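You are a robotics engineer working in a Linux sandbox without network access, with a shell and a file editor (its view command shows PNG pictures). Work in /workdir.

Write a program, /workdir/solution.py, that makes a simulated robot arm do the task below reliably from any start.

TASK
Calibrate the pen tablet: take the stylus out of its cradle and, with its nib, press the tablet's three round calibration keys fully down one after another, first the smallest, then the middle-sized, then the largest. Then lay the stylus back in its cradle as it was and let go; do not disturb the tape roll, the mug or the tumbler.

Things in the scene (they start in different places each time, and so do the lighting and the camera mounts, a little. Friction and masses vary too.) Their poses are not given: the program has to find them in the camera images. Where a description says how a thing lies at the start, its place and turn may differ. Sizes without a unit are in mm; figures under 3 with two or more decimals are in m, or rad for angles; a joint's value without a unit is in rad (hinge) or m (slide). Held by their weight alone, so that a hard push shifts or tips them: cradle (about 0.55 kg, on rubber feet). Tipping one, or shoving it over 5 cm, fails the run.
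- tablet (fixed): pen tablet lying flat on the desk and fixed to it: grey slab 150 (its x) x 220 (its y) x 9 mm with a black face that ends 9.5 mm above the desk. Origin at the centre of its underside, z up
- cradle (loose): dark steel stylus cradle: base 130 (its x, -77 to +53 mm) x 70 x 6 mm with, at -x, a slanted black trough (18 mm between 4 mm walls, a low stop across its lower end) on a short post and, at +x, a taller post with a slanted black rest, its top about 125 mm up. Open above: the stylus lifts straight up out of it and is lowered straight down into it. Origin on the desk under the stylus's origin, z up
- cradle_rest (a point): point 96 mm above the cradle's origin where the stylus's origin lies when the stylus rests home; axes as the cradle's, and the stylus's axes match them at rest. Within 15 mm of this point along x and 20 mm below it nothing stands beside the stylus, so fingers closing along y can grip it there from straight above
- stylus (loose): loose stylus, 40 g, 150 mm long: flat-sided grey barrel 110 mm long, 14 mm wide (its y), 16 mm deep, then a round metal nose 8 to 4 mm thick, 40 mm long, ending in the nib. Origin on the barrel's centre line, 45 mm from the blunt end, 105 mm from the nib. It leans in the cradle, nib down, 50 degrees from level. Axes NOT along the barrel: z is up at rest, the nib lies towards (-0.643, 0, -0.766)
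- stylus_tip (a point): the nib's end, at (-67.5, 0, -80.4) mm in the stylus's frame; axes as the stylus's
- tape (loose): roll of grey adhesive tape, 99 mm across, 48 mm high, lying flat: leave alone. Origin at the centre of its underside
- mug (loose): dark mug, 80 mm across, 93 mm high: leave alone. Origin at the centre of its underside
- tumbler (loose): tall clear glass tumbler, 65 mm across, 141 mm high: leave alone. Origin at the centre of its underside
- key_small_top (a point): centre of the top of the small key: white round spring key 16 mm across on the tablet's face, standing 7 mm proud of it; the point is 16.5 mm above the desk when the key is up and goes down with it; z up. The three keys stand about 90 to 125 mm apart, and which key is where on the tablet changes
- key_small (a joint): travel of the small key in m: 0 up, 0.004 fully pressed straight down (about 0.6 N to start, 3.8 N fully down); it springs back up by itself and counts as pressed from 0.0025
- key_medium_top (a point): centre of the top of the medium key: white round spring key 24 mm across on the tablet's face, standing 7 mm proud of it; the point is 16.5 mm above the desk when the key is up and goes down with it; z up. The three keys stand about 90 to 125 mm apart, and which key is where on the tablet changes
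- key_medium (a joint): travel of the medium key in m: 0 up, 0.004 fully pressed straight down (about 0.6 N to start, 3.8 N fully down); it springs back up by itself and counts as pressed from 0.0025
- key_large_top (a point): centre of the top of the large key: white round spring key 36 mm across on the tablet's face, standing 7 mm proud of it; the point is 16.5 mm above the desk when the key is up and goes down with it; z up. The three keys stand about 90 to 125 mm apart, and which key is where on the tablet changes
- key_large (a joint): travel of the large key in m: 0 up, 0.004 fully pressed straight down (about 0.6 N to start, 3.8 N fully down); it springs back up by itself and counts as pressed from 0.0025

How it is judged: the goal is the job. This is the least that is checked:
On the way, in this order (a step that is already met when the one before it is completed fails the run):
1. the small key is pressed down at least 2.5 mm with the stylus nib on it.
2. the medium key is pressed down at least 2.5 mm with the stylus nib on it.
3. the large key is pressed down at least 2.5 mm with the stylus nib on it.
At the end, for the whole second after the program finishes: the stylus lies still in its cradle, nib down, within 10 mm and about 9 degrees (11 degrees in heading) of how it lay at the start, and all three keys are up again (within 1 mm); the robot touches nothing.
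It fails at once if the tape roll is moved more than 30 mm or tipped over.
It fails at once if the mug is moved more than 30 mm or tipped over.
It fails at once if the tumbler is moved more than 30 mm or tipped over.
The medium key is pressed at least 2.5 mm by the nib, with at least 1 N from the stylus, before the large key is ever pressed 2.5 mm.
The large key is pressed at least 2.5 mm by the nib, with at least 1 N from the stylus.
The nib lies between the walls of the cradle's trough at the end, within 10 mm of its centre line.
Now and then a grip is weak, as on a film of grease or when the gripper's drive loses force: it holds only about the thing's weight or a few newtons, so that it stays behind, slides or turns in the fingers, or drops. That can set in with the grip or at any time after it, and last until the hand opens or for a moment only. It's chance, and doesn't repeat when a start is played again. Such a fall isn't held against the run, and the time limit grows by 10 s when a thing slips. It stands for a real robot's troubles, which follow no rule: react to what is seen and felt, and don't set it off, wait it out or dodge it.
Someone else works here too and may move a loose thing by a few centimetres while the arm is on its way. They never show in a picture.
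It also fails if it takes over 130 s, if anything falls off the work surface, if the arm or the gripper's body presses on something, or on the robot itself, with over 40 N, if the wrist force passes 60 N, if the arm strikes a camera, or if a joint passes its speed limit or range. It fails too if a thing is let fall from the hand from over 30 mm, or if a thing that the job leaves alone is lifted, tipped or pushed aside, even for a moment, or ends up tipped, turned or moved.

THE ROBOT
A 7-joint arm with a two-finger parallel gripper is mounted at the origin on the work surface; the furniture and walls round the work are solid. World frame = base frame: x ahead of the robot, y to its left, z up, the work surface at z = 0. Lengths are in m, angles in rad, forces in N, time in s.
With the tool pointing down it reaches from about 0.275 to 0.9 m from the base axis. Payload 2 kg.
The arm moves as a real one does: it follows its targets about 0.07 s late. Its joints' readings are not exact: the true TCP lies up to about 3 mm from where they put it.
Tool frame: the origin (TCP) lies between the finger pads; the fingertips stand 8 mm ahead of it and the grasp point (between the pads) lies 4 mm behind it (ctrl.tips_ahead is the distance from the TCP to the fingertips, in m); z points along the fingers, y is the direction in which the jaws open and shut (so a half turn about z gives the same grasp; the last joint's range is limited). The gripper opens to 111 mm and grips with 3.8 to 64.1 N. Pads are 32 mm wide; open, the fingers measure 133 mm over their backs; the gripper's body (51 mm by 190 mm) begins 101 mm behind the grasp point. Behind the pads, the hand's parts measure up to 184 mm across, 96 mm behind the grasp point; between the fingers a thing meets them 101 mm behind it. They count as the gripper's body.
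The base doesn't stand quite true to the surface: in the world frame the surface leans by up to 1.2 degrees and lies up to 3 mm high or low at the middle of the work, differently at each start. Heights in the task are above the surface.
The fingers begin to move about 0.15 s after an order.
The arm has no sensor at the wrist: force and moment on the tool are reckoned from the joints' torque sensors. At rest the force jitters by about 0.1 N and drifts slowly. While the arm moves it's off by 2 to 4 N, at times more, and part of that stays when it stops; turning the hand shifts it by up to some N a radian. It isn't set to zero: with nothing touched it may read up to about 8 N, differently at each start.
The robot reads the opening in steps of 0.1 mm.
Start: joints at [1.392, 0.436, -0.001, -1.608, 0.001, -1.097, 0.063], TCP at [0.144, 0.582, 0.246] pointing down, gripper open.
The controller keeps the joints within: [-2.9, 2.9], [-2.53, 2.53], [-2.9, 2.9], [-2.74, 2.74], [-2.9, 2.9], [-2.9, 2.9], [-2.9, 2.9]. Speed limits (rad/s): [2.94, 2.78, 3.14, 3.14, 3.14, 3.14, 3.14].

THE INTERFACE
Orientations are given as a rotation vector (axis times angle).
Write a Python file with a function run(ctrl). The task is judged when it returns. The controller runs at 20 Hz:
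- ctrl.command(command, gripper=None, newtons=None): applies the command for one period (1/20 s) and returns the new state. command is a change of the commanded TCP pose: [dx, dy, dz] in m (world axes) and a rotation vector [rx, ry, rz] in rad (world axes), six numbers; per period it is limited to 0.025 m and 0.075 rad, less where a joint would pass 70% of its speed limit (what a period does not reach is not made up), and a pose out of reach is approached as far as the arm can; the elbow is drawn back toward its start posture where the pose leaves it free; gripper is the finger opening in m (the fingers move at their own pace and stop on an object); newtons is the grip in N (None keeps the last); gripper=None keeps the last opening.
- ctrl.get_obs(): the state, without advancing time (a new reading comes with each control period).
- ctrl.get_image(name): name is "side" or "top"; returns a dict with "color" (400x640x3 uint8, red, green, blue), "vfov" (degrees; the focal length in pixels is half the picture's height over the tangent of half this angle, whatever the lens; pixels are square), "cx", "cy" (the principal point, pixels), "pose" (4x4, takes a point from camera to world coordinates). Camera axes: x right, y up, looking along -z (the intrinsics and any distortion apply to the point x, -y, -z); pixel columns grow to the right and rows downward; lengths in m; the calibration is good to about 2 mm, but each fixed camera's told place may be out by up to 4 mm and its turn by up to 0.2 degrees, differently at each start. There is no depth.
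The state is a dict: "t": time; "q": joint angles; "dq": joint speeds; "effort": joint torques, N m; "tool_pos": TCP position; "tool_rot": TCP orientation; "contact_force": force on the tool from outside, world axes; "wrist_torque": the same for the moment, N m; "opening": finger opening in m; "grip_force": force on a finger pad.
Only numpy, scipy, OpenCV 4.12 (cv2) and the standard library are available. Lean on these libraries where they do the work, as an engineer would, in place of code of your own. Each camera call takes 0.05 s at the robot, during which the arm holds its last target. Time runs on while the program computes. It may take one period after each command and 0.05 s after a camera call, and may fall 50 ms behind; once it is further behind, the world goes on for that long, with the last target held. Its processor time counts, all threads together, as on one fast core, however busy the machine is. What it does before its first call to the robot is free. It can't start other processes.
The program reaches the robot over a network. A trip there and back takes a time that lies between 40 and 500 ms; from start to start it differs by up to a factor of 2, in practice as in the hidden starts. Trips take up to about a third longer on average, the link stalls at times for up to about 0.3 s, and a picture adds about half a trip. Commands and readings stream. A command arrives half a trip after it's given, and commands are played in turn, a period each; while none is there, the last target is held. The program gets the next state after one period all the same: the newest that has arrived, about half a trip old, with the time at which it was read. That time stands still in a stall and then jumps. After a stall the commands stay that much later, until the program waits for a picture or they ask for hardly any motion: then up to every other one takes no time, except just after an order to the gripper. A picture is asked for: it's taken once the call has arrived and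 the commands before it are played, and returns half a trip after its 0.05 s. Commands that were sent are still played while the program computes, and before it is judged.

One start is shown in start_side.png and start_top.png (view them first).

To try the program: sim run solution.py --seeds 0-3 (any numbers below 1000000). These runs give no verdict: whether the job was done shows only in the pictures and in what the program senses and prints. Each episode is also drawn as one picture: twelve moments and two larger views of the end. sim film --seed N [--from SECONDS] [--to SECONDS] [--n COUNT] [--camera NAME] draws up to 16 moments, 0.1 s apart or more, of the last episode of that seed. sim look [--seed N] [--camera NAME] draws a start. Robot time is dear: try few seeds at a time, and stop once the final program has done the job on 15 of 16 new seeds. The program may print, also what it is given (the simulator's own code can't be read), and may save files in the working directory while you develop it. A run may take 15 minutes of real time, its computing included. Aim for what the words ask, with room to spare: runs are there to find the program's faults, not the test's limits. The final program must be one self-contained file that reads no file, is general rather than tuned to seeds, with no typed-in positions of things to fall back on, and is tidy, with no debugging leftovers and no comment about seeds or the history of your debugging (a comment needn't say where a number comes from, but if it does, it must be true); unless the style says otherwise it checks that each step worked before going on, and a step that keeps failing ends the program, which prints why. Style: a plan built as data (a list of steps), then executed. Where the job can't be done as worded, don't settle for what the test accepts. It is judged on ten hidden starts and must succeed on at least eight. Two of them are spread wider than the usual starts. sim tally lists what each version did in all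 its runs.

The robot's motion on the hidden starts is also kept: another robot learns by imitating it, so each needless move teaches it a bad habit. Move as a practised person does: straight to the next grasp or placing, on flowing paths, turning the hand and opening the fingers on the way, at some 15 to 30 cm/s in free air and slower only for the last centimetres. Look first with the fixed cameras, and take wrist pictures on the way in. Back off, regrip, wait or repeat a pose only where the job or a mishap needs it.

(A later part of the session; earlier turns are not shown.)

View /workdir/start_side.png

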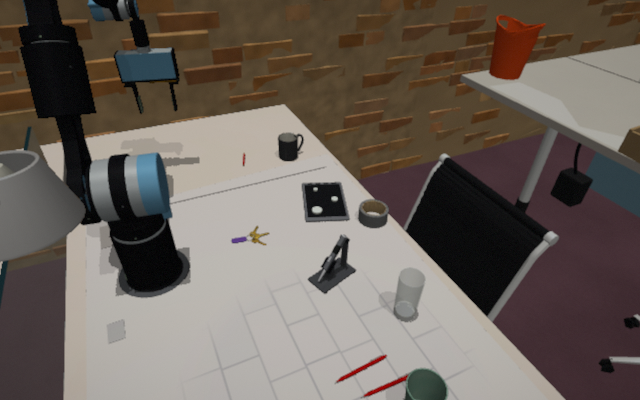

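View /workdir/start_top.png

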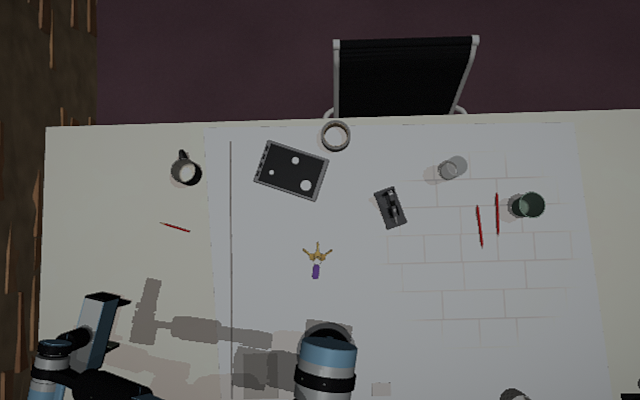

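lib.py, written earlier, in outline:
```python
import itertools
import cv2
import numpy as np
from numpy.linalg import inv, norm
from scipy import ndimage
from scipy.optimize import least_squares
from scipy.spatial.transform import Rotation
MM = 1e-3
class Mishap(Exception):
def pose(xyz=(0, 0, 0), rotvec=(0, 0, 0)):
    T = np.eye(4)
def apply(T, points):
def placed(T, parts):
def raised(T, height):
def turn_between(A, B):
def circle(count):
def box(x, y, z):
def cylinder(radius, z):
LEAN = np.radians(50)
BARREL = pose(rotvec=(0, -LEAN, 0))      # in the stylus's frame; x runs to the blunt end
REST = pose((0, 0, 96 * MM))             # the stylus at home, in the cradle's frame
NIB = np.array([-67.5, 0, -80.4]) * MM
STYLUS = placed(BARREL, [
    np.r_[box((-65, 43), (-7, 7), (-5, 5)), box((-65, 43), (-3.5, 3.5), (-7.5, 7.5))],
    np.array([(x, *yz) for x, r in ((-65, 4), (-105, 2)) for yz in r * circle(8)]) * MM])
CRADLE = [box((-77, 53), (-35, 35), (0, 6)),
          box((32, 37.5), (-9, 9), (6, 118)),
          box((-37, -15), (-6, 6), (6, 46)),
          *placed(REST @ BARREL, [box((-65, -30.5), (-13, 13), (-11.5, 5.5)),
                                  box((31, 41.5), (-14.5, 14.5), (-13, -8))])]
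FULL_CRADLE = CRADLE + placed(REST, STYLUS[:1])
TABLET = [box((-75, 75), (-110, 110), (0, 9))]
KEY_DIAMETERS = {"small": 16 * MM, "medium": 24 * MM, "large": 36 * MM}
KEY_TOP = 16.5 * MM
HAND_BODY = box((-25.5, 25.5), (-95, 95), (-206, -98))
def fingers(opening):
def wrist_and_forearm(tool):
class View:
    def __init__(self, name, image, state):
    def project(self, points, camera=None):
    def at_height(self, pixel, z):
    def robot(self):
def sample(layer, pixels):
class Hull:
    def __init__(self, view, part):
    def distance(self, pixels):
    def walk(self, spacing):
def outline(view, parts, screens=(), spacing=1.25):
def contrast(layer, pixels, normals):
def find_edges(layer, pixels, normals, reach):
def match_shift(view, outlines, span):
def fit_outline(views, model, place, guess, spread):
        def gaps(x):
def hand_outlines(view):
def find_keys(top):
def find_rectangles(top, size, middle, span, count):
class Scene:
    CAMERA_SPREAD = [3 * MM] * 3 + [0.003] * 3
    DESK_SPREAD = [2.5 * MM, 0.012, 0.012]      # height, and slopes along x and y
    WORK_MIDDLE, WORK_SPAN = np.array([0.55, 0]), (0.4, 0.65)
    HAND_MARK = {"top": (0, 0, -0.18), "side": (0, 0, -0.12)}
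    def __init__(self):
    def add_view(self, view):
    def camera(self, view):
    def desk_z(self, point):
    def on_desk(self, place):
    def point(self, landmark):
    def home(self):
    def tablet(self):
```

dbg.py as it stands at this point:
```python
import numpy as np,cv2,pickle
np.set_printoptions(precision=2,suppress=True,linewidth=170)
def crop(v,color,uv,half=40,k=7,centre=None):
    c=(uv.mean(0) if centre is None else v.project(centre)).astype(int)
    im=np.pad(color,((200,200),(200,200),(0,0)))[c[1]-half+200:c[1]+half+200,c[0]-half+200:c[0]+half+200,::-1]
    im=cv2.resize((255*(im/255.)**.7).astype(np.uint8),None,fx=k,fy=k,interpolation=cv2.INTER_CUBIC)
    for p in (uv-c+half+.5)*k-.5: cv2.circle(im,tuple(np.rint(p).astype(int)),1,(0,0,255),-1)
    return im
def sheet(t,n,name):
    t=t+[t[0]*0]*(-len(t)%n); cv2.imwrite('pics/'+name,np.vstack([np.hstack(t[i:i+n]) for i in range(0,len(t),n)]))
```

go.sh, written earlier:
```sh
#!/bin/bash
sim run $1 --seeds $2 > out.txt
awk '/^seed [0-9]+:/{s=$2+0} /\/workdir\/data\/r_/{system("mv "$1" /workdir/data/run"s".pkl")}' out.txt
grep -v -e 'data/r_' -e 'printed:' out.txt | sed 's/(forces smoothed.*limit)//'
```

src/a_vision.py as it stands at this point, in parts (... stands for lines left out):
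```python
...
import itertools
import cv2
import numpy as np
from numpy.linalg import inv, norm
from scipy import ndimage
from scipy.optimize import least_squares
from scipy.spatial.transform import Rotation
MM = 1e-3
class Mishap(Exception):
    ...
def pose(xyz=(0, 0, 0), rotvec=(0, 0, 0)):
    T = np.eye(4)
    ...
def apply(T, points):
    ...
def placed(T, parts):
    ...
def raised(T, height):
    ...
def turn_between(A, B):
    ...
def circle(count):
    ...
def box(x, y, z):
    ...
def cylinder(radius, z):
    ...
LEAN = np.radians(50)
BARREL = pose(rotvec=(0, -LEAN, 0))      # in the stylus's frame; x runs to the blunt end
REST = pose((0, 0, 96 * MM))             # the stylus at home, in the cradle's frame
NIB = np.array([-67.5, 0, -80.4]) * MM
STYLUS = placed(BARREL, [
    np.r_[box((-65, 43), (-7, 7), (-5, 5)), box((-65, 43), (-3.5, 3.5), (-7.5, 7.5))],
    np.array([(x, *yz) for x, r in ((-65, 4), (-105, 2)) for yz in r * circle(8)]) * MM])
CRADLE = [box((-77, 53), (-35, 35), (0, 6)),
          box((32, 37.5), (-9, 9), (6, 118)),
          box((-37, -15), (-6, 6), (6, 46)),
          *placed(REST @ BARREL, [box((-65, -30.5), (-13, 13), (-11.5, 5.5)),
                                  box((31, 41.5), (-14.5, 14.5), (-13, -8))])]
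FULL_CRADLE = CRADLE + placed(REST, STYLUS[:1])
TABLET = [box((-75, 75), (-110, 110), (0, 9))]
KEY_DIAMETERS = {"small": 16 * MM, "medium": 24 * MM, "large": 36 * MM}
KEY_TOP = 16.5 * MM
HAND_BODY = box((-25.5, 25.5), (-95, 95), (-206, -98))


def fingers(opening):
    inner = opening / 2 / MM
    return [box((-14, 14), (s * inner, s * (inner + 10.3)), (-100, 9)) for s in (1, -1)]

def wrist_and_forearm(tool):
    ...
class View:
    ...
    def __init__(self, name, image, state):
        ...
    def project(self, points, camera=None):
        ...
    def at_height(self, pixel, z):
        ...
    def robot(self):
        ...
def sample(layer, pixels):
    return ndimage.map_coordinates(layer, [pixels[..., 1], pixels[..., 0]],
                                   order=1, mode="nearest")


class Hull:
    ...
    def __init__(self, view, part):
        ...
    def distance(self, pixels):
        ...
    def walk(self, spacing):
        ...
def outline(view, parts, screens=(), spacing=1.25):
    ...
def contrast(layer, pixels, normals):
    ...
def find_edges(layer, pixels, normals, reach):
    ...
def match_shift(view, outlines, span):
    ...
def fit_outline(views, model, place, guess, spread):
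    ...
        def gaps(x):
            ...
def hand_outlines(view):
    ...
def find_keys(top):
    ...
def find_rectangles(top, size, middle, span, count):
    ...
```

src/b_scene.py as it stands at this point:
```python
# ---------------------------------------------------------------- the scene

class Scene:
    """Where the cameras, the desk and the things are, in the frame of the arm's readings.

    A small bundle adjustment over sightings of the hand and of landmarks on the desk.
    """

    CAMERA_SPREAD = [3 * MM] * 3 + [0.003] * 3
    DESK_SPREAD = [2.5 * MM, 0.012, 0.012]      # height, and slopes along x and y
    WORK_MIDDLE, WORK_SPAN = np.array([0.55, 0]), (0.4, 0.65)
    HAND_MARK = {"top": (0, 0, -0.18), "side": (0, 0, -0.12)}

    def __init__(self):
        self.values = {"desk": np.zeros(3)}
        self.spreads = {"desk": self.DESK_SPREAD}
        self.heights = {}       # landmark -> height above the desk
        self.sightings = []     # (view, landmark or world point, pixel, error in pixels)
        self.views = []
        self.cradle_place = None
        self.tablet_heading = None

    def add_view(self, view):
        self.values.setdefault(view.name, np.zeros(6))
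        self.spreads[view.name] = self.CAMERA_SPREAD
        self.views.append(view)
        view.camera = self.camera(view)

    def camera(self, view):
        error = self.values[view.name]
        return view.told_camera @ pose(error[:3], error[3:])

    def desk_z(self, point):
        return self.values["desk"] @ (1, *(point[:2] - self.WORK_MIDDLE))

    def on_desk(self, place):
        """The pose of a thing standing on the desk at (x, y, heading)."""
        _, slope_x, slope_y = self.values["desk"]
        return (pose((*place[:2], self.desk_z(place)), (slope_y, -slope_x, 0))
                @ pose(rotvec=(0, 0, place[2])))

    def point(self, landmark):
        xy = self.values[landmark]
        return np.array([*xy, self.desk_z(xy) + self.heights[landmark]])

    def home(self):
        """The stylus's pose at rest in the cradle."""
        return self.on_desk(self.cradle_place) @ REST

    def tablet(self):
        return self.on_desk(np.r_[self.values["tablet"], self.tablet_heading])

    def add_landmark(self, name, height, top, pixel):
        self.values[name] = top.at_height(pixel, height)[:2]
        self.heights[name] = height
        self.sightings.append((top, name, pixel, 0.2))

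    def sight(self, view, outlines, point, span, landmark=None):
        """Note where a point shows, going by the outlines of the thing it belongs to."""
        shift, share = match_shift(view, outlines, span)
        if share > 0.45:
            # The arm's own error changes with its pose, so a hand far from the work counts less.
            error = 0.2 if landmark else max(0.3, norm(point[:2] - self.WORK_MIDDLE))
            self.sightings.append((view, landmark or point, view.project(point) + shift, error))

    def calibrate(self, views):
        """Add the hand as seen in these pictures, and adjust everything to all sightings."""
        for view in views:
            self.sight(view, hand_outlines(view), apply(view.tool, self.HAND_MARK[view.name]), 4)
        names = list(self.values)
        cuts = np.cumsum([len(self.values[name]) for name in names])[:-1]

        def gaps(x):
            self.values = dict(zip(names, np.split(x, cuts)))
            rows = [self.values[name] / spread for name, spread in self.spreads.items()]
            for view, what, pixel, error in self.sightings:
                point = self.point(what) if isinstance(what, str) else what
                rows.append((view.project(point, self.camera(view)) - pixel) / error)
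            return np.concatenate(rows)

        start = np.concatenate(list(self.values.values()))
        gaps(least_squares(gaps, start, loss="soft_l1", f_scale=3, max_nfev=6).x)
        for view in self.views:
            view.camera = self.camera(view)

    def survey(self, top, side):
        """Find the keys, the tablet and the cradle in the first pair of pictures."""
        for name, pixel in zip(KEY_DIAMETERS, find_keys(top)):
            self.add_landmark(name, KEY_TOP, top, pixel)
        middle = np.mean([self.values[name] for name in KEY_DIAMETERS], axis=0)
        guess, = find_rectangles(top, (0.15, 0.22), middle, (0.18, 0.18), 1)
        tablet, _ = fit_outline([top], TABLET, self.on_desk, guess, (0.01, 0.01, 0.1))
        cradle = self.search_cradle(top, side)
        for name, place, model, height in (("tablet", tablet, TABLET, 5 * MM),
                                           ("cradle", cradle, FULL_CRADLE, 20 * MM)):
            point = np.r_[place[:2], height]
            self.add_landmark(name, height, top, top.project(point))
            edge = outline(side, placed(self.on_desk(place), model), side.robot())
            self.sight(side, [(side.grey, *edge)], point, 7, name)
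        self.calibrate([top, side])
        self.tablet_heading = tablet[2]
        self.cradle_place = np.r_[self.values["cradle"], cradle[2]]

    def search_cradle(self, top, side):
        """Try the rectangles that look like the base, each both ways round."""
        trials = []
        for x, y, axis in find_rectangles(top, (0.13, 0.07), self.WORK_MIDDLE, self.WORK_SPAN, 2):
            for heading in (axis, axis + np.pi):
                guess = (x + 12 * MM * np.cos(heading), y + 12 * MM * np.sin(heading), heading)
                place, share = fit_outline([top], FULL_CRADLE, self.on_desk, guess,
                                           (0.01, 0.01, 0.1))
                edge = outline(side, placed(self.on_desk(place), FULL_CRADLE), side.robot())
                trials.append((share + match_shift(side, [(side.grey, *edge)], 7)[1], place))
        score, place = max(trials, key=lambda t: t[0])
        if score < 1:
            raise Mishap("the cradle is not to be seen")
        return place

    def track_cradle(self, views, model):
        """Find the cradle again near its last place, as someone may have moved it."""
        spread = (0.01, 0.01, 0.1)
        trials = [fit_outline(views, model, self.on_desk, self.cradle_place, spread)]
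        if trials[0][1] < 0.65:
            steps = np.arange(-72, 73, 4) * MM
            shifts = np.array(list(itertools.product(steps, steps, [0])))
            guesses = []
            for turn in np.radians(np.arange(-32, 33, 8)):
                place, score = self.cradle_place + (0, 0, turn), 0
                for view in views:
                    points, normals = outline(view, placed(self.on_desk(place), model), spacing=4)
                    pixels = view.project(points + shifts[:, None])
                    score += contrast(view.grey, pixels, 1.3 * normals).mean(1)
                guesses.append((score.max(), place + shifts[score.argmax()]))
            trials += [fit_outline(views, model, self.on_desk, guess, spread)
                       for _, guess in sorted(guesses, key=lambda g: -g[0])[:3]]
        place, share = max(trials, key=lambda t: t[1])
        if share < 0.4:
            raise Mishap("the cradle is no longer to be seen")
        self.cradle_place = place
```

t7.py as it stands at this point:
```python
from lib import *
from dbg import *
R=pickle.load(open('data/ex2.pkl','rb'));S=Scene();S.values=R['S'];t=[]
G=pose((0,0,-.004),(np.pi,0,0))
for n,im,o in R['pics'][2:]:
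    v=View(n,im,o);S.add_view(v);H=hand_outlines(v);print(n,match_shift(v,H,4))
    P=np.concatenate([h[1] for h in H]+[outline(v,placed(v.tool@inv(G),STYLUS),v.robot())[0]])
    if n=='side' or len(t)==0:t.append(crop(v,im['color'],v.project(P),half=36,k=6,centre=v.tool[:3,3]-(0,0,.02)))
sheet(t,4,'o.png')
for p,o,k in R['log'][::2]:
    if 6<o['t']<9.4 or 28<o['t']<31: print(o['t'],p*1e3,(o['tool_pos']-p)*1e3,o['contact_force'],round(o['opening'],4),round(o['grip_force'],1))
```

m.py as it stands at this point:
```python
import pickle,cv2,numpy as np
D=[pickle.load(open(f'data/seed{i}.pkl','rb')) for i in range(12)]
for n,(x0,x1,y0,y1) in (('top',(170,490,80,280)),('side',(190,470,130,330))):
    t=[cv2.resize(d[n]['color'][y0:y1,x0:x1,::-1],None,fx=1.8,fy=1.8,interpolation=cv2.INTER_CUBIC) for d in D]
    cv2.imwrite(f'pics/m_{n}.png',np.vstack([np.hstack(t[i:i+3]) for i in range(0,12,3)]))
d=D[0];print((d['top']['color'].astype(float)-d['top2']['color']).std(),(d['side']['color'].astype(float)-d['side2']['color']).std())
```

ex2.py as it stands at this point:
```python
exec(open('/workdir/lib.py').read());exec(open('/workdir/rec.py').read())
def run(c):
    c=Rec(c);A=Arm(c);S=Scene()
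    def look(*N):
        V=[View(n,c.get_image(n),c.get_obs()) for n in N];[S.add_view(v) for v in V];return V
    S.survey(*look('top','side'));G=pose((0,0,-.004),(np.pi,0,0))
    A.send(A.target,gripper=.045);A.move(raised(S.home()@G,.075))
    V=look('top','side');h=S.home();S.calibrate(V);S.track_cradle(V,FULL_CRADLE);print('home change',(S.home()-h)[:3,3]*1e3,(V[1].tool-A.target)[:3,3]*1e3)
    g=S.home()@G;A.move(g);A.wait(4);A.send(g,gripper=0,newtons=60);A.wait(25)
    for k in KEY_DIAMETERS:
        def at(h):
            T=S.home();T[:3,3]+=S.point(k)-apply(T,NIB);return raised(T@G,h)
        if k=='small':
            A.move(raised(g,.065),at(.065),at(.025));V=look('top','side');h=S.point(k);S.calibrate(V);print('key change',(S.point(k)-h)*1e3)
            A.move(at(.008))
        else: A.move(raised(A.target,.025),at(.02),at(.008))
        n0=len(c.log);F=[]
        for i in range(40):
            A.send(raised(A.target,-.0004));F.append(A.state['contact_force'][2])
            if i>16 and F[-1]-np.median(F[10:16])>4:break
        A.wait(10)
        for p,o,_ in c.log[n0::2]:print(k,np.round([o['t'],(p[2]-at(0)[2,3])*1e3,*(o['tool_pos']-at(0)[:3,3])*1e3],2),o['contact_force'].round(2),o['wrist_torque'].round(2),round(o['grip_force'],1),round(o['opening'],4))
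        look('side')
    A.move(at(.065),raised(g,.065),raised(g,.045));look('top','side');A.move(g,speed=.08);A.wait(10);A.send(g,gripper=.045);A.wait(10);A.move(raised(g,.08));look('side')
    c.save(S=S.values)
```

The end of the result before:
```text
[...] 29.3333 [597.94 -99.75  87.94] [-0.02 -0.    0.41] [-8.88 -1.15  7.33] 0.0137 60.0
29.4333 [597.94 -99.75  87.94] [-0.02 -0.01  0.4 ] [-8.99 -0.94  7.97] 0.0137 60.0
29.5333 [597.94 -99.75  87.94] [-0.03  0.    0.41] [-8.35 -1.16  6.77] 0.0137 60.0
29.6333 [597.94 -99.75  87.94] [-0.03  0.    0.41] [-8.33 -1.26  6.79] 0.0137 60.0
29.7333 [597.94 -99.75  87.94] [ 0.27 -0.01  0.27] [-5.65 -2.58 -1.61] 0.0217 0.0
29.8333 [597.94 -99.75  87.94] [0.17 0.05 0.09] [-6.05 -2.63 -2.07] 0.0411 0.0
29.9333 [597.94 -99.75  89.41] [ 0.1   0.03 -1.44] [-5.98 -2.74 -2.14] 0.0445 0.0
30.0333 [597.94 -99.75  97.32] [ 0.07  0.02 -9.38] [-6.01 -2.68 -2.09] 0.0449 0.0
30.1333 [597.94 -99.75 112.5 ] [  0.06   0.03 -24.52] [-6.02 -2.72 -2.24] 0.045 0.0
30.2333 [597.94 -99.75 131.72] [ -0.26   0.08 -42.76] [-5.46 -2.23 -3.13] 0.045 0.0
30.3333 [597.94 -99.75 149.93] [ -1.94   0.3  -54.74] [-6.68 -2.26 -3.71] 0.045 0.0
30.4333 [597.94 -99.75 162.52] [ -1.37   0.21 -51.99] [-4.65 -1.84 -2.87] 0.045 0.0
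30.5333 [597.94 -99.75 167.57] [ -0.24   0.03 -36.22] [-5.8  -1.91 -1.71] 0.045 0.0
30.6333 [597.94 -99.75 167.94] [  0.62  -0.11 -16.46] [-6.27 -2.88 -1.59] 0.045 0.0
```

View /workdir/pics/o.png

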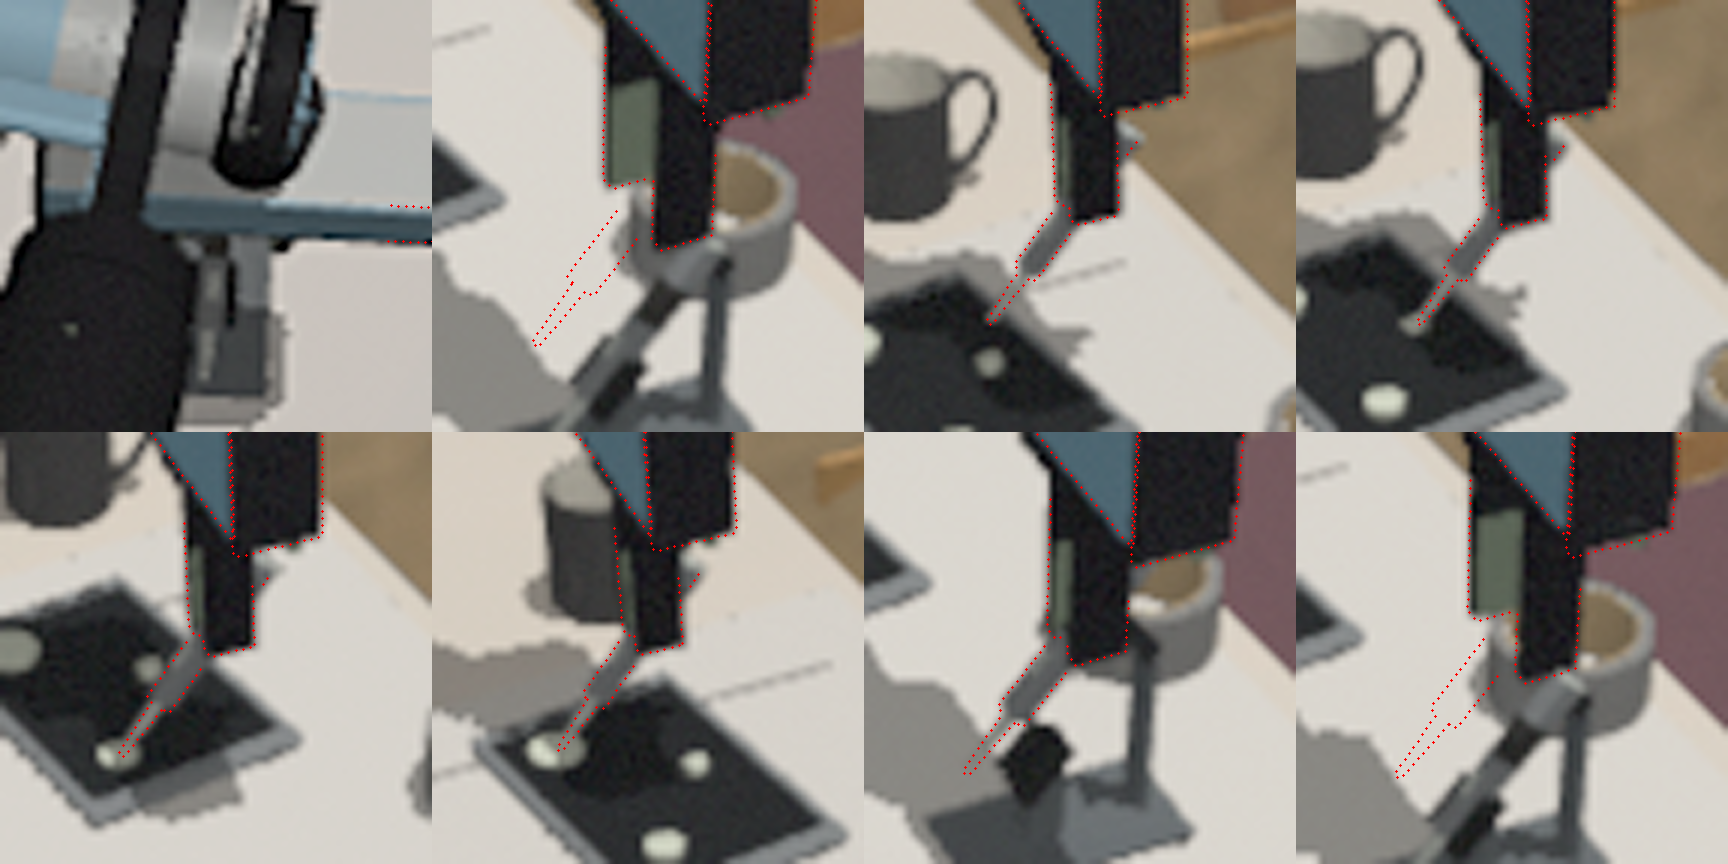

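```bash
cd /workdir; python3 - <<'E'
s=open('src/a_vision.py').read()
s=s.replace('''    return ndimage.map_coordinates(layer, [pixels[..., 1], pixels[..., 0]],
                                   order=1, mode="nearest")
''','''    """The picture's values at an array of (column, row) places."""
    rows = pixels.reshape(len(pixels), -1, 2).astype(np.float32)
    values = [cv2.remap(layer, rows[i:i + 30000], None, cv2.INTER_LINEAR,
                        borderMode=cv2.BORDER_REPLICATE) for i in range(0, len(rows), 30000)]
    return np.concatenate(values).reshape(pixels.shape[:-1])
''').replace('''    rows = pixels.reshape(len''','''    if not pixels.size:
        return np.zeros(pixels.shape[:-1])
    rows = pixels.reshape(len''')
s+='''def find_cylinders(views, radius, height, places):
    """Those of the (x, y, z) places where an upright cylinder shows in all the views."""
    turns = np.radians([-60, -30, 0, 30, 60] + [90] * 4 + [-90] * 4 + [135, 180, 225])
    levels = height * np.array([1] * 5 + [0.2, 0.4, 0.6, 0.8] * 2 + [0] * 3)
    for view in views:
        away = places - view.camera[:3, 3]
        angles = np.arctan2(away[:, 1:2], away[:, :1]) + turns
        out = np.stack([np.cos(angles), np.sin(angles), 0 * angles], -1)
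        axis = places[:, None] + np.outer(levels, (0, 0, 1))
        inner, outer = (sample(view.grey, view.project(axis + (radius + gap) * out))
                        for gap in (-7 * MM, 7 * MM))
        places = places[(abs(outer - inner) > 0.07 * outer).mean(1) > 0.8]
    return places


def stylus_pose(lie):
    """Pose from the origin's x, y, z, the heading, and the barrel's slope."""
    return pose(lie[:3], (0, 0, lie[3])) @ pose(rotvec=(0, LEAN - lie[4], 0))


class StylusFinder:
    """Rates places of the stylus by how well a bar of its shape shows there.

    Given earlier pictures, it goes by what has changed since, which removes clutter.
    """

    STATIONS = np.r_[-115, -110, -102:-66:5, -61:42:6] * MM     # the first two lie past the nib
    RADII = np.interp(STATIONS / MM, (-105, -65.1, -65), (2, 4, 7.5)) * MM
    WEIGHTS = np.where(STATIONS < -105 * MM, -1, 1)

    def __init__(self, views, earlier=None):
        self.layers = []
        for view in views:
            layer = np.log(view.grey + 15)
            if earlier:
                layer -= np.log(earlier[view.name].grey + 15)
            clear = np.ones_like(layer)
            for part in view.robot():
                corners = cv2.convexHull(np.rint(view.project(part)).astype(np.int32))
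                cv2.fillConvexPoly(clear, corners, 0)
            self.layers.append((view, layer, clear))

    def rate(self, origins, axes, cameras=slice(None)):
        """Roughly the length of stylus in m that shows, per camera, for each origin and axis."""
        points = origins[:, None] + self.STATIONS[:, None] * axes[:, None]
        scores = []
        for view, layer, clear in self.layers[cameras]:
            pixels = view.project(points).astype(np.float32)
            across = (pixels[:, -1:] - pixels[:, :1])[..., ::-1] * np.float32([1, -1])
            across /= norm(across, axis=-1, keepdims=True) + 1e-6
            depth = (view.camera[:3, 3] - origins.mean(0)) @ view.camera[:3, 2]
            half = np.float32(self.RADII * view.focal / depth)[:, None]
            left, right = (sample(layer, pixels + side * (half + 0.9))
                           - sample(layer, pixels + side * np.maximum(half - 0.9, 0))
                           for side in (across, -across))
            bar = np.tanh(np.sqrt(np.maximum(left * right, 0)) / 0.3)
            scores.append(bar * sample(clear, pixels) @ self.WEIGHTS * 5.5 * MM)
        return np.mean(scores, axis=0)

    def refine(self, line, guess, steps):
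        """Climb to the best numbers near `guess`; `line` turns numbers into origins and axes."""
        moves = np.array(list(itertools.product((0, -1, 1), repeat=len(guess)))) * steps
        for scale in (1, 1, 1, 0.5, 0.5, 0.25, 0.25):
            trials = guess + scale * moves
            scores = self.rate(*line(trials))
            guess = trials[scores.argmax()]
        return guess, scores.max()

    def between_fingers(self, expected):
        """The stylus's pose if it has slid or turned from the expected one, or else None."""
        def line(slips):
            along, across, turn = slips.T
            cos, sin = np.cos(LEAN - turn), np.sin(LEAN - turn)
            origins = np.c_[along * cos - across * sin, 0 * cos, along * sin + across * cos]
            return apply(expected, origins), np.c_[cos, 0 * cos, sin] @ expected[:3, :3].T

        steps = (3 * MM, 2 * MM, 0.04)
        slips = np.array(list(itertools.product(range(-13, 9), range(-8, 9), range(-24, 22))))
        scores = self.rate(*line(slips * steps)) - 0.4 * MM * norm(slips[:, :2], axis=1)
        slip, score = self.refine(line, slips[scores.argmax()] * steps, np.divide(steps, 2))
        _, unmoved = self.refine(line, np.zeros(3), (0.7 * MM, 0.4 * MM, 0.004))
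        DEBUG("grip", slip * (1e3, 1e3, 57.3), round(score * 1e3), round(unmoved * 1e3))
        if score < 1.2 * unmoved + 6 * MM:
            return None
        found = expected @ pose(rotvec=(0, slip[2], 0))
        found[:3, 3] = line(slip[None])[0][0]
        return found

    @staticmethod
    def free_line(lies):
        heading, slope = lies[:, 3], lies[:, 4]
        return lies[:, :3], np.c_[np.cos(heading) * np.cos(slope),
                                  np.sin(heading) * np.cos(slope), np.sin(slope)]

    def near(self, lie):
        """The best lie (see stylus_pose) near a given one, and its score."""
        return self.refine(self.free_line, np.array(lie), (2 * MM, 2 * MM, 2 * MM, 0.03, 0.03))


'''
open('src/a_vision.py','w').write(s)
s=open('src/b_scene.py').read()
s=s.replace('''        self.tablet_heading = None
''','''        self.tablet_heading = None
        self.first_views = {}
        self.bystanders = []    # (x, y, radius, height) of what is to be left alone
''').replace('''cradle[2]]

''','''cradle[2]]
        self.first_views = {"top": top, "side": side}
        xs, ys = np.mgrid[0.25:0.82:0.007, -0.55:0.55:0.007].reshape(2, -1)
        places = np.c_[xs, ys, self.desk_z(np.c_[xs, ys])]
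        self.bystanders = [(x, y, radius, height) for radius, height in BYSTANDERS.values()
                           for x, y, _ in find_cylinders([side, top], radius, height, places)]

    def obstacles(self):
        """Upright cylinders (x, y, radius, height) round everything that stands on the desk."""
        cradle = self.on_desk(self.cradle_place)
        posts = [(*apply(cradle, (x, 0, 0))[:2], 15 * MM, top)
                 for x, top in ((35 * MM, 125 * MM), (-22 * MM, 76 * MM))]
        return np.array(self.bystanders + posts)

''',1).replace('''        return self.values["desk"] @ (1, *(point[:2] - self.WORK_MIDDLE))''','''        height, *slopes = self.values["desk"]
        return height + (np.asarray(point)[..., :2] - self.WORK_MIDDLE) @ slopes''')
open('src/b_scene.py','w').write(s)
s=open('src/a_vision.py').read()
s=s.replace('HAND_BODY = box','''BYSTANDERS = {"tape": (49.5 * MM, 48 * MM), "mug": (40 * MM, 93 * MM),      # radius, height
              "tumbler": (32.5 * MM, 141 * MM)}
HAND_BODY = box''')
open('src/a_vision.py','w').write(s)
E
(cat src/a_vision.py src/b_scene.py; echo 'DEBUG=print') > lib.py
cat > t8.py <<'E'
from lib import *
from dbg import *
import time
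R=pickle.load(open('data/ex2.pkl','rb'));S=Scene();V=[View(*p) for p in R['pics']];[S.add_view(v) for v in V];S.survey(*V[:2]);S.calibrate(V[2:4]);S.track_cradle(V[2:4],FULL_CRADLE)
G=pose((0,0,-.004),(np.pi,0,0))
for v in V[4:-1]:
    if v.name=='side':
        t0=time.process_time();F=StylusFinder([v],S.first_views);F.between_fingers(v.tool@inv(G));print(time.process_time()-t0);F.between_fingers(v.tool@inv(G)@pose((0,0,0),(0,.1,0)))
def home(S): return np.r_[S.home()[:3,3],S.cradle_place[2],LEAN]
for W in (V[1:2],V[3:4],V[5:6],V[-1:]):
    l,s=StylusFinder(W).near(home(S));print((l-home(S))*1e3,s)
t=[]
for i in range(12):
    d=pickle.load(open(f'data/seed{i}.pkl','rb'));t0=time.process_time(); V=[View(n,d[n],d['obs']) for n in ('top','side')]
    S=Scene();[S.add_view(v) for v in V];S.survey(*V);t1=time.process_time()-t0
    l,s=StylusFinder(V).near(home(S));l2,s2=StylusFinder(V[1:]).near(home(S));print(i,round(t1,2),(l-home(S))*1e3,round(s,3),(l2-home(S))*1e3,round(s2,3))
    im=d['top']['color'][...,::-1].copy()
    for x,y,r,h in S.bystanders: cv2.circle(im,tuple(V[0].project(np.array([x,y,0])).astype(int)),int(r*310),(0,0,255) if h>.1 else (0,255,0) if h>.06 else (255,0,0))
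    t.append(im[80:300,130:530])
sheet(t,3,'o.png')
E
python3 t8.py
```

View /workdir/pics/o.png

```text
grip [-0.75  0.5   0.29] 71 71
0.07380668000000012
grip [-0.75  0.5  -5.44] 71 45
grip [ 0.    3.5  -3.15] 67 66
0.239356004
grip [ 0.    3.5  -8.88] 67 42
grip [-39.75  -3.25   6.02] 78 70
0.2166116640000002
grip [-39.75  -3.25   0.29] 78 40
grip [-14.62   4.    -2.29] 66 57
0.2223638069999998
grip [-14.62   4.    -8.02] 66 47
grip [  0.     5.   -10.03] 64 62
0.22326782599999984
grip [-38.25 -16.5  -15.47] 72 52
[  1.5   1.5  -2.5   0.  -15. ] 0.0936924924813211
[  2.5   1.5  -1.  -15.   15. ] 0.10070145949721336
[  2.   -4.5   0.5  22.5 -75. ] 0.024536157339578493
[ -3.  -4.   0. -15. -15.] 0.0949450222151354
0 0.45 [  2.    0.5   2.5   7.5 -15. ] 0.093 [  0.   -2.   -3.  105.  127.5] 0.093
1 0.22 [  0.5   0.   -1.    0.  -30. ] 0.102 [  2.5   2.5  -3.5  15.  -37.5] 0.093
2 0.21 [  2.   -1.   -1.5 -60.   52.5] 0.11 [  2.5   0.   -2.  -52.5  52.5] 0.105
3 0.24 [-2.5  0.  -1.  -7.5 22.5] 0.101 [  1.   0.   0.  30. -15.] 0.075
4 0.22 [ 2.5  0.5 -3.   7.5 60. ] 0.099 [ -3.5  -3.   -4.5  15.  127.5] 0.082
5 0.22 [ 1.5  0.  -6.   7.5 45. ] 0.105 [ -2.5  -1.5  -6.  -15.   60. ] 0.095
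6 0.22 [ 3.5  2.5 -6.5  7.5 15. ] 0.089 [  2.    0.    2.5 112.5 135. ] 0.097
7 0.22 [ -2.5   0.   -3.  -22.5   7.5] 0.104 [ -1.5   1.5  -4.5 -30.    7.5] 0.085
8 0.22 [  1.    1.   -5.    7.5 -37.5] 0.097 [  2.5  -1.5  -0.5  67.5 120. ] 0.079
9 0.21 [ -2.   0.   1. -30. -30.] 0.1 [  0.5   5.   -5.  -30.  -15. ] 0.096
10 0.22 [  0.   -0.5   0.    0.  -30. ] 0.089 [ -1.   -2.    2.  -97.5  60. ] 0.065
11 0.22 [  2.    2.5  -3.  -15.    0. ] 0.092 [  2.    2.5  -3.5 -37.5   0. ] 0.07
```

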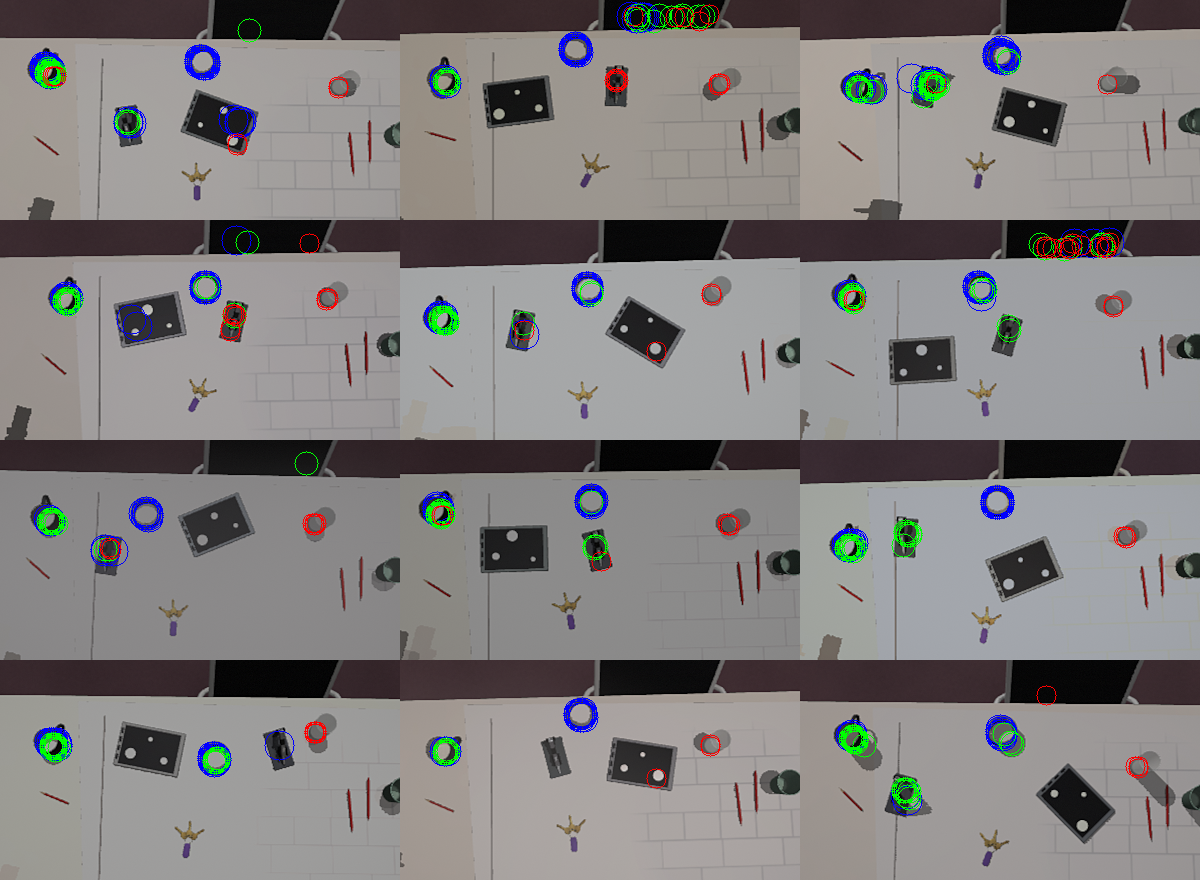

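```bash
cd /workdir; python3 - <<'E'
s=open('src/a_vision.py').read()
s=s.replace("> 0.07 * outer)","> 0.05 * outer + 3)")
a=s.index("            half = np.float32(self.RADII"); b=s.index("        return np.mean(scores, axis=0)")
s=s[:a]+'''            half = self.RADII[:, None] * view.focal / depth
            offsets = np.float32(np.linspace(-1, 1, 9) * (half + 2.5))
            bar = np.float32(np.tanh((half - abs(offsets)) / 0.7))
            bar -= bar.mean(-1, keepdims=True)
            bar /= norm(bar, axis=-1, keepdims=True)
            profile = sample(layer, pixels[:, :, None] + offsets[..., None] * across[:, None])
            profile -= profile.mean(-1, keepdims=True)
            likeness = (profile * bar).sum(-1) ** 2 / ((profile ** 2).sum(-1) + 0.008)
            scores.append((likeness ** 2 - 0.15) * sample(clear, pixels) @ self.WEIGHTS * 5.5 * MM)
'''+s[b:]
s=s.replace("steps = (3 * MM, 2 * MM, 0.04)","steps = (8 * MM, 2.5 * MM, 0.04)").replace("range(-13, 9), range(-8, 9)","range(-5, 5), range(-6, 7)").replace("- 0.4 * MM * norm","- 0.7 * MM * norm")
open('src/a_vision.py','w').write(s)
s=open('src/b_scene.py').read()
s=s.replace('''        self.bystanders = [(x, y, r''','''        for base, half_size in ((self.tablet(), (0.105, 0.14)), (self.home(), (0.085, 0.065))):
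            places = places[(abs(apply(inv(base), places)[:, :2]) > half_size).any(1)]
        self.bystanders = [(x, y, r''')
open('src/b_scene.py','w').write(s)
E
cat > src/c_arm.py <<'E'
# ---------------------------------------------------------------- the arm

class Arm:
    """Smooth motion of the tool, and touch."""

    PERIOD = 0.05
    PEAK_SPEED, PEAK_ACCELERATION, PEAK_TURN_RATE = 0.38, 0.6, 1.2
    GRIP_NEWTONS = 60

    def __init__(self, ctrl):
        self.ctrl = ctrl
        self.target = self.measured()
        self.gripping = False

    def read(self, name):
        return self.ctrl.get_obs()[name]

    def measured(self):
        return pose(self.read("tool_pos"), self.read("tool_rot"))

    def send(self, target, **gripper):
        change = np.r_[target[:3, 3] - self.target[:3, 3], turn_between(self.target, target)]
        self.ctrl.command(change, **gripper)
        self.target = target

    def lost_grip(self):
        return self.gripping and self.read("opening") < 10 * MM

    def move(self, *goals, speed=PEAK_SPEED, **gripper):
        """Flow through the goals on overlapping minimum-jerk legs; brake if the load is lost."""
        start = previous = self.target
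        legs, end, last_duration = [], 0, 0
        for goal in goals:
            shift, turn = goal[:3, 3] - previous[:3, 3], turn_between(previous, goal)
            duration = max(1.875 * norm(shift) / speed, 1.875 * norm(turn) / self.PEAK_TURN_RATE,
                           np.sqrt(5.8 * norm(shift) / self.PEAK_ACCELERATION), self.PERIOD)
            begin = end - 0.42 * min(duration, last_duration)
            legs.append((begin, duration, shift, turn))
            previous, end, last_duration = goal, begin + duration, duration
        clock, pace = 0, 1
        while clock < end and pace > 0:
            clock += pace * self.PERIOD
            target = start.copy()
            for begin, duration, shift, turn in legs:
                u = np.clip((clock - begin) / duration, 0, 1)
                done = u ** 3 * (10 - 15 * u + 6 * u * u)
                target[:3, :3] = pose(rotvec=done * turn)[:3, :3] @ target[:3, :3]
                target[:3, 3] += done * shift
            self.send(target, **gripper)
            gripper = {}
            if self.lost_grip():
                pace -= 0.125
        if self.lost_grip():
            raise Mishap("the stylus has slipped out of the fingers")

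    def settle(self):
        """Hold the target until the readings show that the arm has arrived."""
        for _ in range(30):
            if norm(self.read("tool_pos") - self.target[:3, 3]) < 2 * MM:
                break
            self.send(self.target)

    def set_fingers(self, opening):
        """Order an opening and wait until the fingers have moved and stopped."""
        before = last = self.ctrl.get_obs()
        self.send(self.target, gripper=opening, newtons=self.GRIP_NEWTONS)
        for _ in range(50):
            now = self.ctrl.get_obs()
            moved = abs(now["opening"] - before["opening"]) > 3 * MM
            still = now["t"] > last["t"] and abs(now["opening"] - last["opening"]) < 1 * MM
            if moved and still:
                break
            last = now
            self.send(self.target)
        self.gripping = opening == 0

    def feel_down(self, surface, depth, newtons, speed, lead):
        """Sink until the force is `newtons`, at most `depth` below the TCP height `surface`.

        Readings are late, so once below `surface` the target runs only `lead(force)` ahead
        of them. Returns whether the force was met, and the (height, force) readings.
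        """
        heights, forces, zero, force, stalled, last_time = [], [], 0, 0, 0, None
        while stalled < 8:
            state = self.ctrl.get_obs()
            height, fresh = state["tool_pos"][2], state["t"] != last_time
            last_time = state["t"]
            if fresh:
                heights.append(height)
                forces.append(state["contact_force"][2])
                if height > surface + 2 * MM or len(forces) < 4:
                    zero = np.median(forces[-8:])
                force = np.mean(forces[-2:]) - zero
            if force >= newtons or self.lost_grip():
                break
            limit = max(surface - depth, min(surface, height - lead(force) - 0.1 * MM * stalled))
            step = np.clip(self.target[2, 3] - limit, 0, speed * self.PERIOD)
            if fresh and len(heights) > 4 and self.target[2, 3] < surface + 0.1 * MM:
                stalled = stalled + 1 if abs(heights[-4] - height) < 0.3 * MM else 0
            self.send(raised(self.target, -step))
        return force >= newtons, np.array(heights), np.array(forces) - zero


E
cat > src/d_job.py <<'E'
# ---------------------------------------------------------------- the job

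GRASP = pose((0, 0, -4 * MM), (np.pi, 0, 0))    # the tool in the stylus's frame
OPEN = 45 * MM


class Job:
    def __init__(self, ctrl):
        self.ctrl = ctrl
        self.arm = Arm(ctrl)
        self.scene = Scene()
        self.grasp = GRASP
        self.grasp_seen = False
        self.empty_cradle_views = None

    def look(self, *cameras):
        views = [View(name, self.ctrl.get_image(name), self.ctrl.get_obs()) for name in cameras]
        for view in views:
            self.scene.add_view(view)
        return views

    def carry(self, goal, rise):
        """Carry the stylus to a pose, rising by at least `rise` and clear of all obstacles."""
        start, end = self.arm.target, goal @ self.grasp
        spine = apply(inv(self.grasp), np.outer(np.linspace(-0.4, 1, 12), NIB))
        x, y, radius, top = self.scene.obstacles().T
        level = max(start[2, 3] + rise, end[2, 3])
        for done in np.linspace(0, 1, 30):
            turned = pose(rotvec=done * turn_between(start, end)) @ start
            points = spine @ turned[:3, :3].T
            points[:, :2] += (1 - done) * start[:2, 3] + done * end[:2, 3]
            over = np.hypot(points[:, :1] - x, points[:, 1:2] - y) < radius + 15 * MM
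            level = np.max((top - points[:, 2:] + 20 * MM)[over], initial=level)
        DEBUG("level", round(level, 3))
        self.arm.move(raised(start, level - start[2, 3]), raised(end, level - end[2, 3]), end)

    def survey(self):
        self.scene.survey(*self.look("top", "side"))

    def take(self):
        arm, scene = self.arm, self.scene
        for _ in range(4):
            aim = scene.home() @ GRASP
            arm.move(raised(aim, 75 * MM), gripper=OPEN)
            views = self.look("top", "side")
            scene.calibrate(views)
            scene.track_cradle(views, FULL_CRADLE)
            DEBUG("home change", (scene.home() @ GRASP - aim)[:3, 3] * 1e3)
            if norm((scene.home() @ GRASP - aim)[:2, 3]) < 10 * MM:
                break
        arm.move(scene.home() @ GRASP, speed=0.14)
        arm.set_fingers(0)
        DEBUG("grip", arm.read("t"), arm.read("opening"), arm.read("grip_force"))
        self.grasp, self.grasp_seen = GRASP, False

    def over_key(self, key, height):
        stylus = self.scene.home()
        stylus[:3, 3] += self.scene.point(key) - apply(stylus, NIB)
        return raised(stylus, height)

    def press(self, key):
        arm = self.arm
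        if self.grasp_seen:
            self.carry(self.over_key(key, 9 * MM), rise=25 * MM)
        else:
            self.carry(self.over_key(key, 14 * MM), rise=60 * MM)
            views = self.look("top", "side")
            self.scene.calibrate(views)
            self.empty_cradle_views = {"side": views[1]}
            StylusFinder(views[1:], self.scene.first_views).between_fingers(views[1].tool @ inv(self.grasp))
            self.grasp_seen = True
            arm.move(self.over_key(key, 9 * MM) @ self.grasp)
        surface = (self.over_key(key, 0) @ self.grasp)[2, 3]
        met, heights, forces = arm.feel_down(
            surface, depth=10 * MM, newtons=5.5, speed=0.014,
            lead=lambda force: np.interp(force, (0.6, 3.8), (5 * MM, 1.2 * MM)))
        spring = np.interp(heights[-1] + np.arange(1.5, 3.1, 0.5) * MM, heights[::-1], forces[::-1]).mean()
        DEBUG(key, arm.read("t"), met, round((heights[-1] - surface) * 1e3, 1), round(spring, 1), forces[-1:])

    def put_back(self):
        arm, scene = self.arm, self.scene
        aim = scene.home()
        self.carry(raised(aim, 60 * MM), rise=25 * MM)
        views = self.look("top", "side")
        scene.track_cradle(views, CRADLE)
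        DEBUG("home change", (scene.home() - aim)[:3, 3] * 1e3, turn_between(aim, scene.home()) * 57.3)
        StylusFinder(views[1:], self.empty_cradle_views).between_fingers(views[1].tool @ inv(self.grasp))
        seat = scene.home() @ self.grasp
        arm.move(raised(seat, 60 * MM), raised(seat, 8 * MM), speed=0.12)
        met, heights, forces = arm.feel_down(seat[2, 3] + 1 * MM, depth=5 * MM, newtons=1.5, speed=0.014, lead=lambda force: 1.5 * MM)
        DEBUG("seat", met, round((heights[-1] - seat[2, 3]) * 1e3, 1), forces[-1:])
        arm.set_fingers(OPEN)
        arm.move(raised(seat, 80 * MM))
        lie = np.r_[scene.home()[:3, 3], scene.cradle_place[2], LEAN]
        found, score = StylusFinder(self.look("side")).near(lie)
        DEBUG("end", (found - lie) * 1e3, score)


def run(ctrl):
    job = Job(ctrl)
    job.survey(); job.take(); [job.press(k) for k in KEY_DIAMETERS]; job.put_back()
E
sed -i 's/^        if share < 0.4:/        DEBUG("track", np.array([t[1] for t in trials]))\n&/' src/b_scene.py
cat > build.sh <<'E'
cat src/?_*.py | grep -v '^ *DEBUG(' > solution.py
(cat src/?_*.py; echo 'DEBUG=print') > lib.py
(cat lib.py rec.py; cat <<'F'
np.set_printoptions(precision=2,suppress=True,linewidth=170)
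_run=run
def run(c):
    c=Rec(c)
    try: _run(c)
    except Exception:
        import traceback;print(traceback.format_exc());c.get_image('top');c.get_image('side')
    finally: c.save()
F
) > dev.py
E
sh build.sh; python3 t8.py | head -32; ./go.sh dev.py 2-9
```

```text
track [0.9]
grip [-2.   -2.5   2.01] 46 45
0.07238767200000007
grip [-2.   -2.5  -3.72] 46 17
grip [ 4.   -0.62  0.86] 40 42
0.06784499799999999
grip [ 4.   -0.62 -4.87] 40 20
grip [-3.   -1.56  2.01] 36 35
0.06279607200000004
grip [-3.   -1.56 -3.72] 36 15
grip [ 0.    0.94 -1.15] 30 30
0.059818918999999804
grip [ 0.    0.94 -6.88] 30 13
grip [ 4.   -2.81  3.44] 29 23
0.06234344999999997
grip [ 4.   -2.81 -2.29] 29 15
[ -2.5   1.   -4.5 -22.5  97.5] 0.024972390048205853
[ -1.   0.  -2.  30. -30.] 0.04067811726778746
[  3.   -3.   -1.   15.  -82.5] -0.0035180559158325196
[ -2.5  -2.    0.5  52.5 -52.5] 0.03965572367981076
0 0.22 [  0.5   0.   -1.  -30.   37.5] 0.028 [ -0.5  -3.5   1.  135.  135. ] 0.041
1 0.22 [-4.   1.  -6.  37.5 30. ] 0.021 [  1.5   0.5  -2.5 135.  135. ] 0.038
2 0.21 [  -6.5    0.5   -7.  -112.5  127.5] 0.045 [  8.    5.    4.   -0.  112.5] 0.044
3 0.22 [  1.5  -0.5  -0.5   7.5 -15. ] 0.03 [ -2.5  -1.5  -3.    0.  -15. ] 0.016
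4 0.21 [ -1.    1.   -4.  -22.5  60. ] 0.029 [ -4.5  -1.   -6.  -45.  105. ] 0.037
5 0.21 [  2.5  -0.5   1.5   0.  -30. ] 0.036 [  1.    4.5  -5.5 -45.   -7.5] 0.033
6 0.21 [  1.    0.   -0.5 -97.5 135. ] 0.031 [  7.    0.5   7.5  97.5 105. ] 0.042
7 0.21 [  1.5   0.    1.5 -15.   -7.5] 0.027 [ -2.   -1.   -1.5 -90.   52.5] 0.021
8 0.21 [  0.   0.  -2. -15.  15.] 0.033 [  2.    1.5  -1.5  60.  112.5] 0.032
9 0.2 [ -4.5   0.    1.5   0.  -37.5] 0.015 [ -3.    1.    1.  -37.5   7.5] 0.017
10 0.2 [  0.    0.   -1.    7.5 -30. ] 0.036 [  2.    5.   -6.  -67.5  22.5] 0.018
11 0.21 [ -6.    3.   -9.  -67.5  82.5] 0.041 [   3.     3.5    0.  -105.    90. ] 0.037
seed 2: ran (28.88 s, 0.48 s of it while the program computed)
  peaks : {'wrist_N': 13.9, 'joint_speed': 0.22}
    track [0.9]
    home change [-2.81 -0.94  0.1 ]
    grip 7.3917 0.013663999999999999 59.99388813972473
    level 0.152
    grip [-3.   7.5 -4.3] 50 42
    small 13.5917 True -4.5 2.7 [9.42]
    level 0.106
    medium 16.6417 True -4.3 2.4 [7.17]
    level 0.107
    large 19.6917 True -4.5 2.0 [9.98]
    level 0.152
    track [0.92]
    home change [0.91 0.07 0.01] [-0.   -0.    0.16]
    grip [ 0.   -3.44  1.43] 39 38
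    seat True 2.0 [3.88]
    end [  1.5   2.   -1.5  60.  127.5] 0.04536088301241398
seed 3: ran (27.77 s, 0.52 s of it while the program computed)
  peaks : {'wrist_N': 10.7, 'joint_speed': 0.28}
    track [0.77]
    home change [ 3.17  0.54 -4.53]
    grip 8.1667 0.013663999999999999 59.99483942985535
    level 0.152
    grip [-11.   -2.5   0. ] 24 22
    small 13.2667 True -3.0 2.4 [7.7]
    level 0.109
    medium 16.2167 True -3.0 2.5 [7.56]
    level 0.109
    large 18.9667 True -2.0 2.0 [9.79]
    level 0.152
    track [0.84]
    home change [0.2 0.2 0. ] [ 0.   -0.    0.85]
    grip [ 4.  -2.5  0. ] 24 23
    seat True 1.2 [4.26]
    end [ -3.5  -1.5  -1.   22.5 -22.5] 0.018298690751194953
seed 4: ran (27.92 s, 0.49 s of it while the program computed)
  peaks : {'wrist_N': 11.51, 'joint_speed': 0.23}
    track [0.92]
    home change [ 2.5   0.96 -0.46]
    grip 6.4333 0.013663999999999999 59.77558135986328
    level 0.152
    grip [-8.   -5.31  3.44] 44 42
    small 12.3917 True -6.5 2.0 [7.57]
    level 0.111
    medium 15.4417 True -5.9 2.3 [6.5]
    level 0.111
    large 18.5417 True -5.1 2.2 [5.6]
    level 0.152
    track [0.95]
    home change [ 0.53 -0.58  0.  ] [0.   0.   0.39]
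    grip [-2.   -1.25  0.57] 60 60
    seat True 0.4 [3.16]
    end [   0.5    2.    -3.5 -135.    82.5] 0.03664737649634481
seed 5: ran (27.42 s, 0.5 s of it while the program computed)
  peaks : {'wrist_N': 9.73, 'joint_speed': 0.26}
    track [0.85]
    home change [ 2.9  -0.3  -3.54]
    grip 7.4917 0.013663999999999999 59.997063875198364
    level 0.152
    grip [-16.    -0.31   0.29] 34 34
    small 12.4667 True -3.1 2.4 [6.5]
    level 0.111
    medium 15.8667 False -2.2 2.9 [4.24]
    level 0.113
    large 18.9667 True -2.6 2.9 [5.74]
    level 0.152
    track [0.82]
    home change [0.23 0.36 0.01] [ 0.   -0.01  0.35]
    grip [-2.   -3.44  0.86] 41 40
    seat True 1.5 [5.63]
    end [  0.    2.   -2.  -30.   -7.5] 0.030374992504715922
seed 6: ran (27.63 s, 0.47 s of it while the program computed)
  peaks : {'wrist_N': 21.25, 'joint_speed': 0.23}
    track [0.9]
    home change [ 1.4   1.49 -1.82]
    grip 7.2333 0.013663999999999999 59.96357202529907
    level 0.153
    grip [-13.    -4.38  -1.15] 60 32
    small 13.3167 True 1.0 0.6 [6.72]
    level 0.113
    medium 15.9167 True 0.9 1.3 [5.89]
    level 0.114
    large 18.5667 True 1.5 1.1 [9.81]
    level 0.153
    track [0.92]
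    home change [ 0.08 -0.45 -0.  ] [ 0.   -0.    0.07]
    grip [ 1.   -5.62 -1.15] 60 12
    seat True 7.7 [4.15]
    end [  1.5   1.5  -1.5  45.  135. ] 0.04011034698411822
seed 7: ran (28.45 s, 0.51 s of it while the program computed)
  peaks : {'wrist_N': 13.99, 'joint_speed': 0.26}
    track [0.91]
    home change [ 1.77  0.37 -2.07]
    grip 7.7833 0.013663999999999999 59.93324160575867
    level 0.152
    grip [-2.   10.31 -6.59] 46 32
    small 13.0833 True -2.7 2.9 [7.66]
    level 0.114
    medium 16.1333 True -1.7 2.7 [6.78]
    level 0.116
    large 19.0333 True -1.7 2.5 [7.61]
    level 0.152
    track [0.95]
    home change [ 0.3  -0.19 -0.  ] [-0.   -0.    0.01]
    grip [17.   -6.88  1.15] 14 9
    seat True 1.0 [4.22]
    end [ -2.    0.5  -1.  -15.    7.5] 0.02072637410834432
seed 8: ran (27.96 s, 0.47 s of it while the program computed)
  peaks : {'wrist_N': 14.09, 'joint_speed': 0.21}
    track [0.93]
    home change [ 1.49  1.8  -2.84]
    grip 6.8167 0.013663999999999999 59.880523681640625
    level 0.152
    grip [-1.   -4.06  3.15] 37 36
    small 12.675 True -5.3 2.8 [6.67]
    level 0.107
    medium 15.725 True -5.1 2.8 [6.32]
    level 0.108
    large 18.825 True -4.7 2.1 [8.86]
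    level 0.152
    track [0.94]
    home change [0.89 0.31 0.  ] [-0.    0.    0.16]
    grip [-5.    0.   -0.86] 42 41
    seat True 1.2 [5.23]
    end [   2.     1.5    0.5 -135.    75. ] 0.030285238951444627
seed 9: ran (35.06 s, 0.42 s of it while the program computed)
  peaks : {'wrist_N': 1.51, 'joint_speed': 0.3}
    track [0.87]
    home change [ 0.81  0.48 -1.46]
    grip 8.5833 0.013663999999999999 59.99966025352478
    level 0.189
    grip [-4.   -1.88  3.44] 61 55
    small 15.775 False -9.3 0.8 [0.93]
    level 0.105
    medium 19.625 False -9.3 -0.4 [-0.41]
    level 0.106
    large 23.625 False -9.4 0.5 [0.43]
    level 0.189
    track [0.87]
    home change [-2.66  0.07  0.01] [0.   0.   0.31]
    grip [-3.    0.94  7.45] 69 20
    seat True -1.5 [1.66]
    end [ 0.5  4.5  1.5  7.5 15. ] -0.01272544001787901
seed 2 drawn, picture: /workdir/pics/film_22_2.png
seed 3 drawn, picture: /workdir/pics/film_22_3.png
seed 4 drawn, picture: /workdir/pics/film_22_4.png
seed 5 drawn, picture: /workdir/pics/film_22_5.png
seed 6 drawn, picture: /workdir/pics/film_22_6.png
seed 7 drawn, picture: /workdir/pics/film_22_7.png
seed 8 drawn, picture: /workdir/pics/film_22_8.png
seed 9 drawn, picture: /workdir/pics/film_22_9.png
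8 run
```

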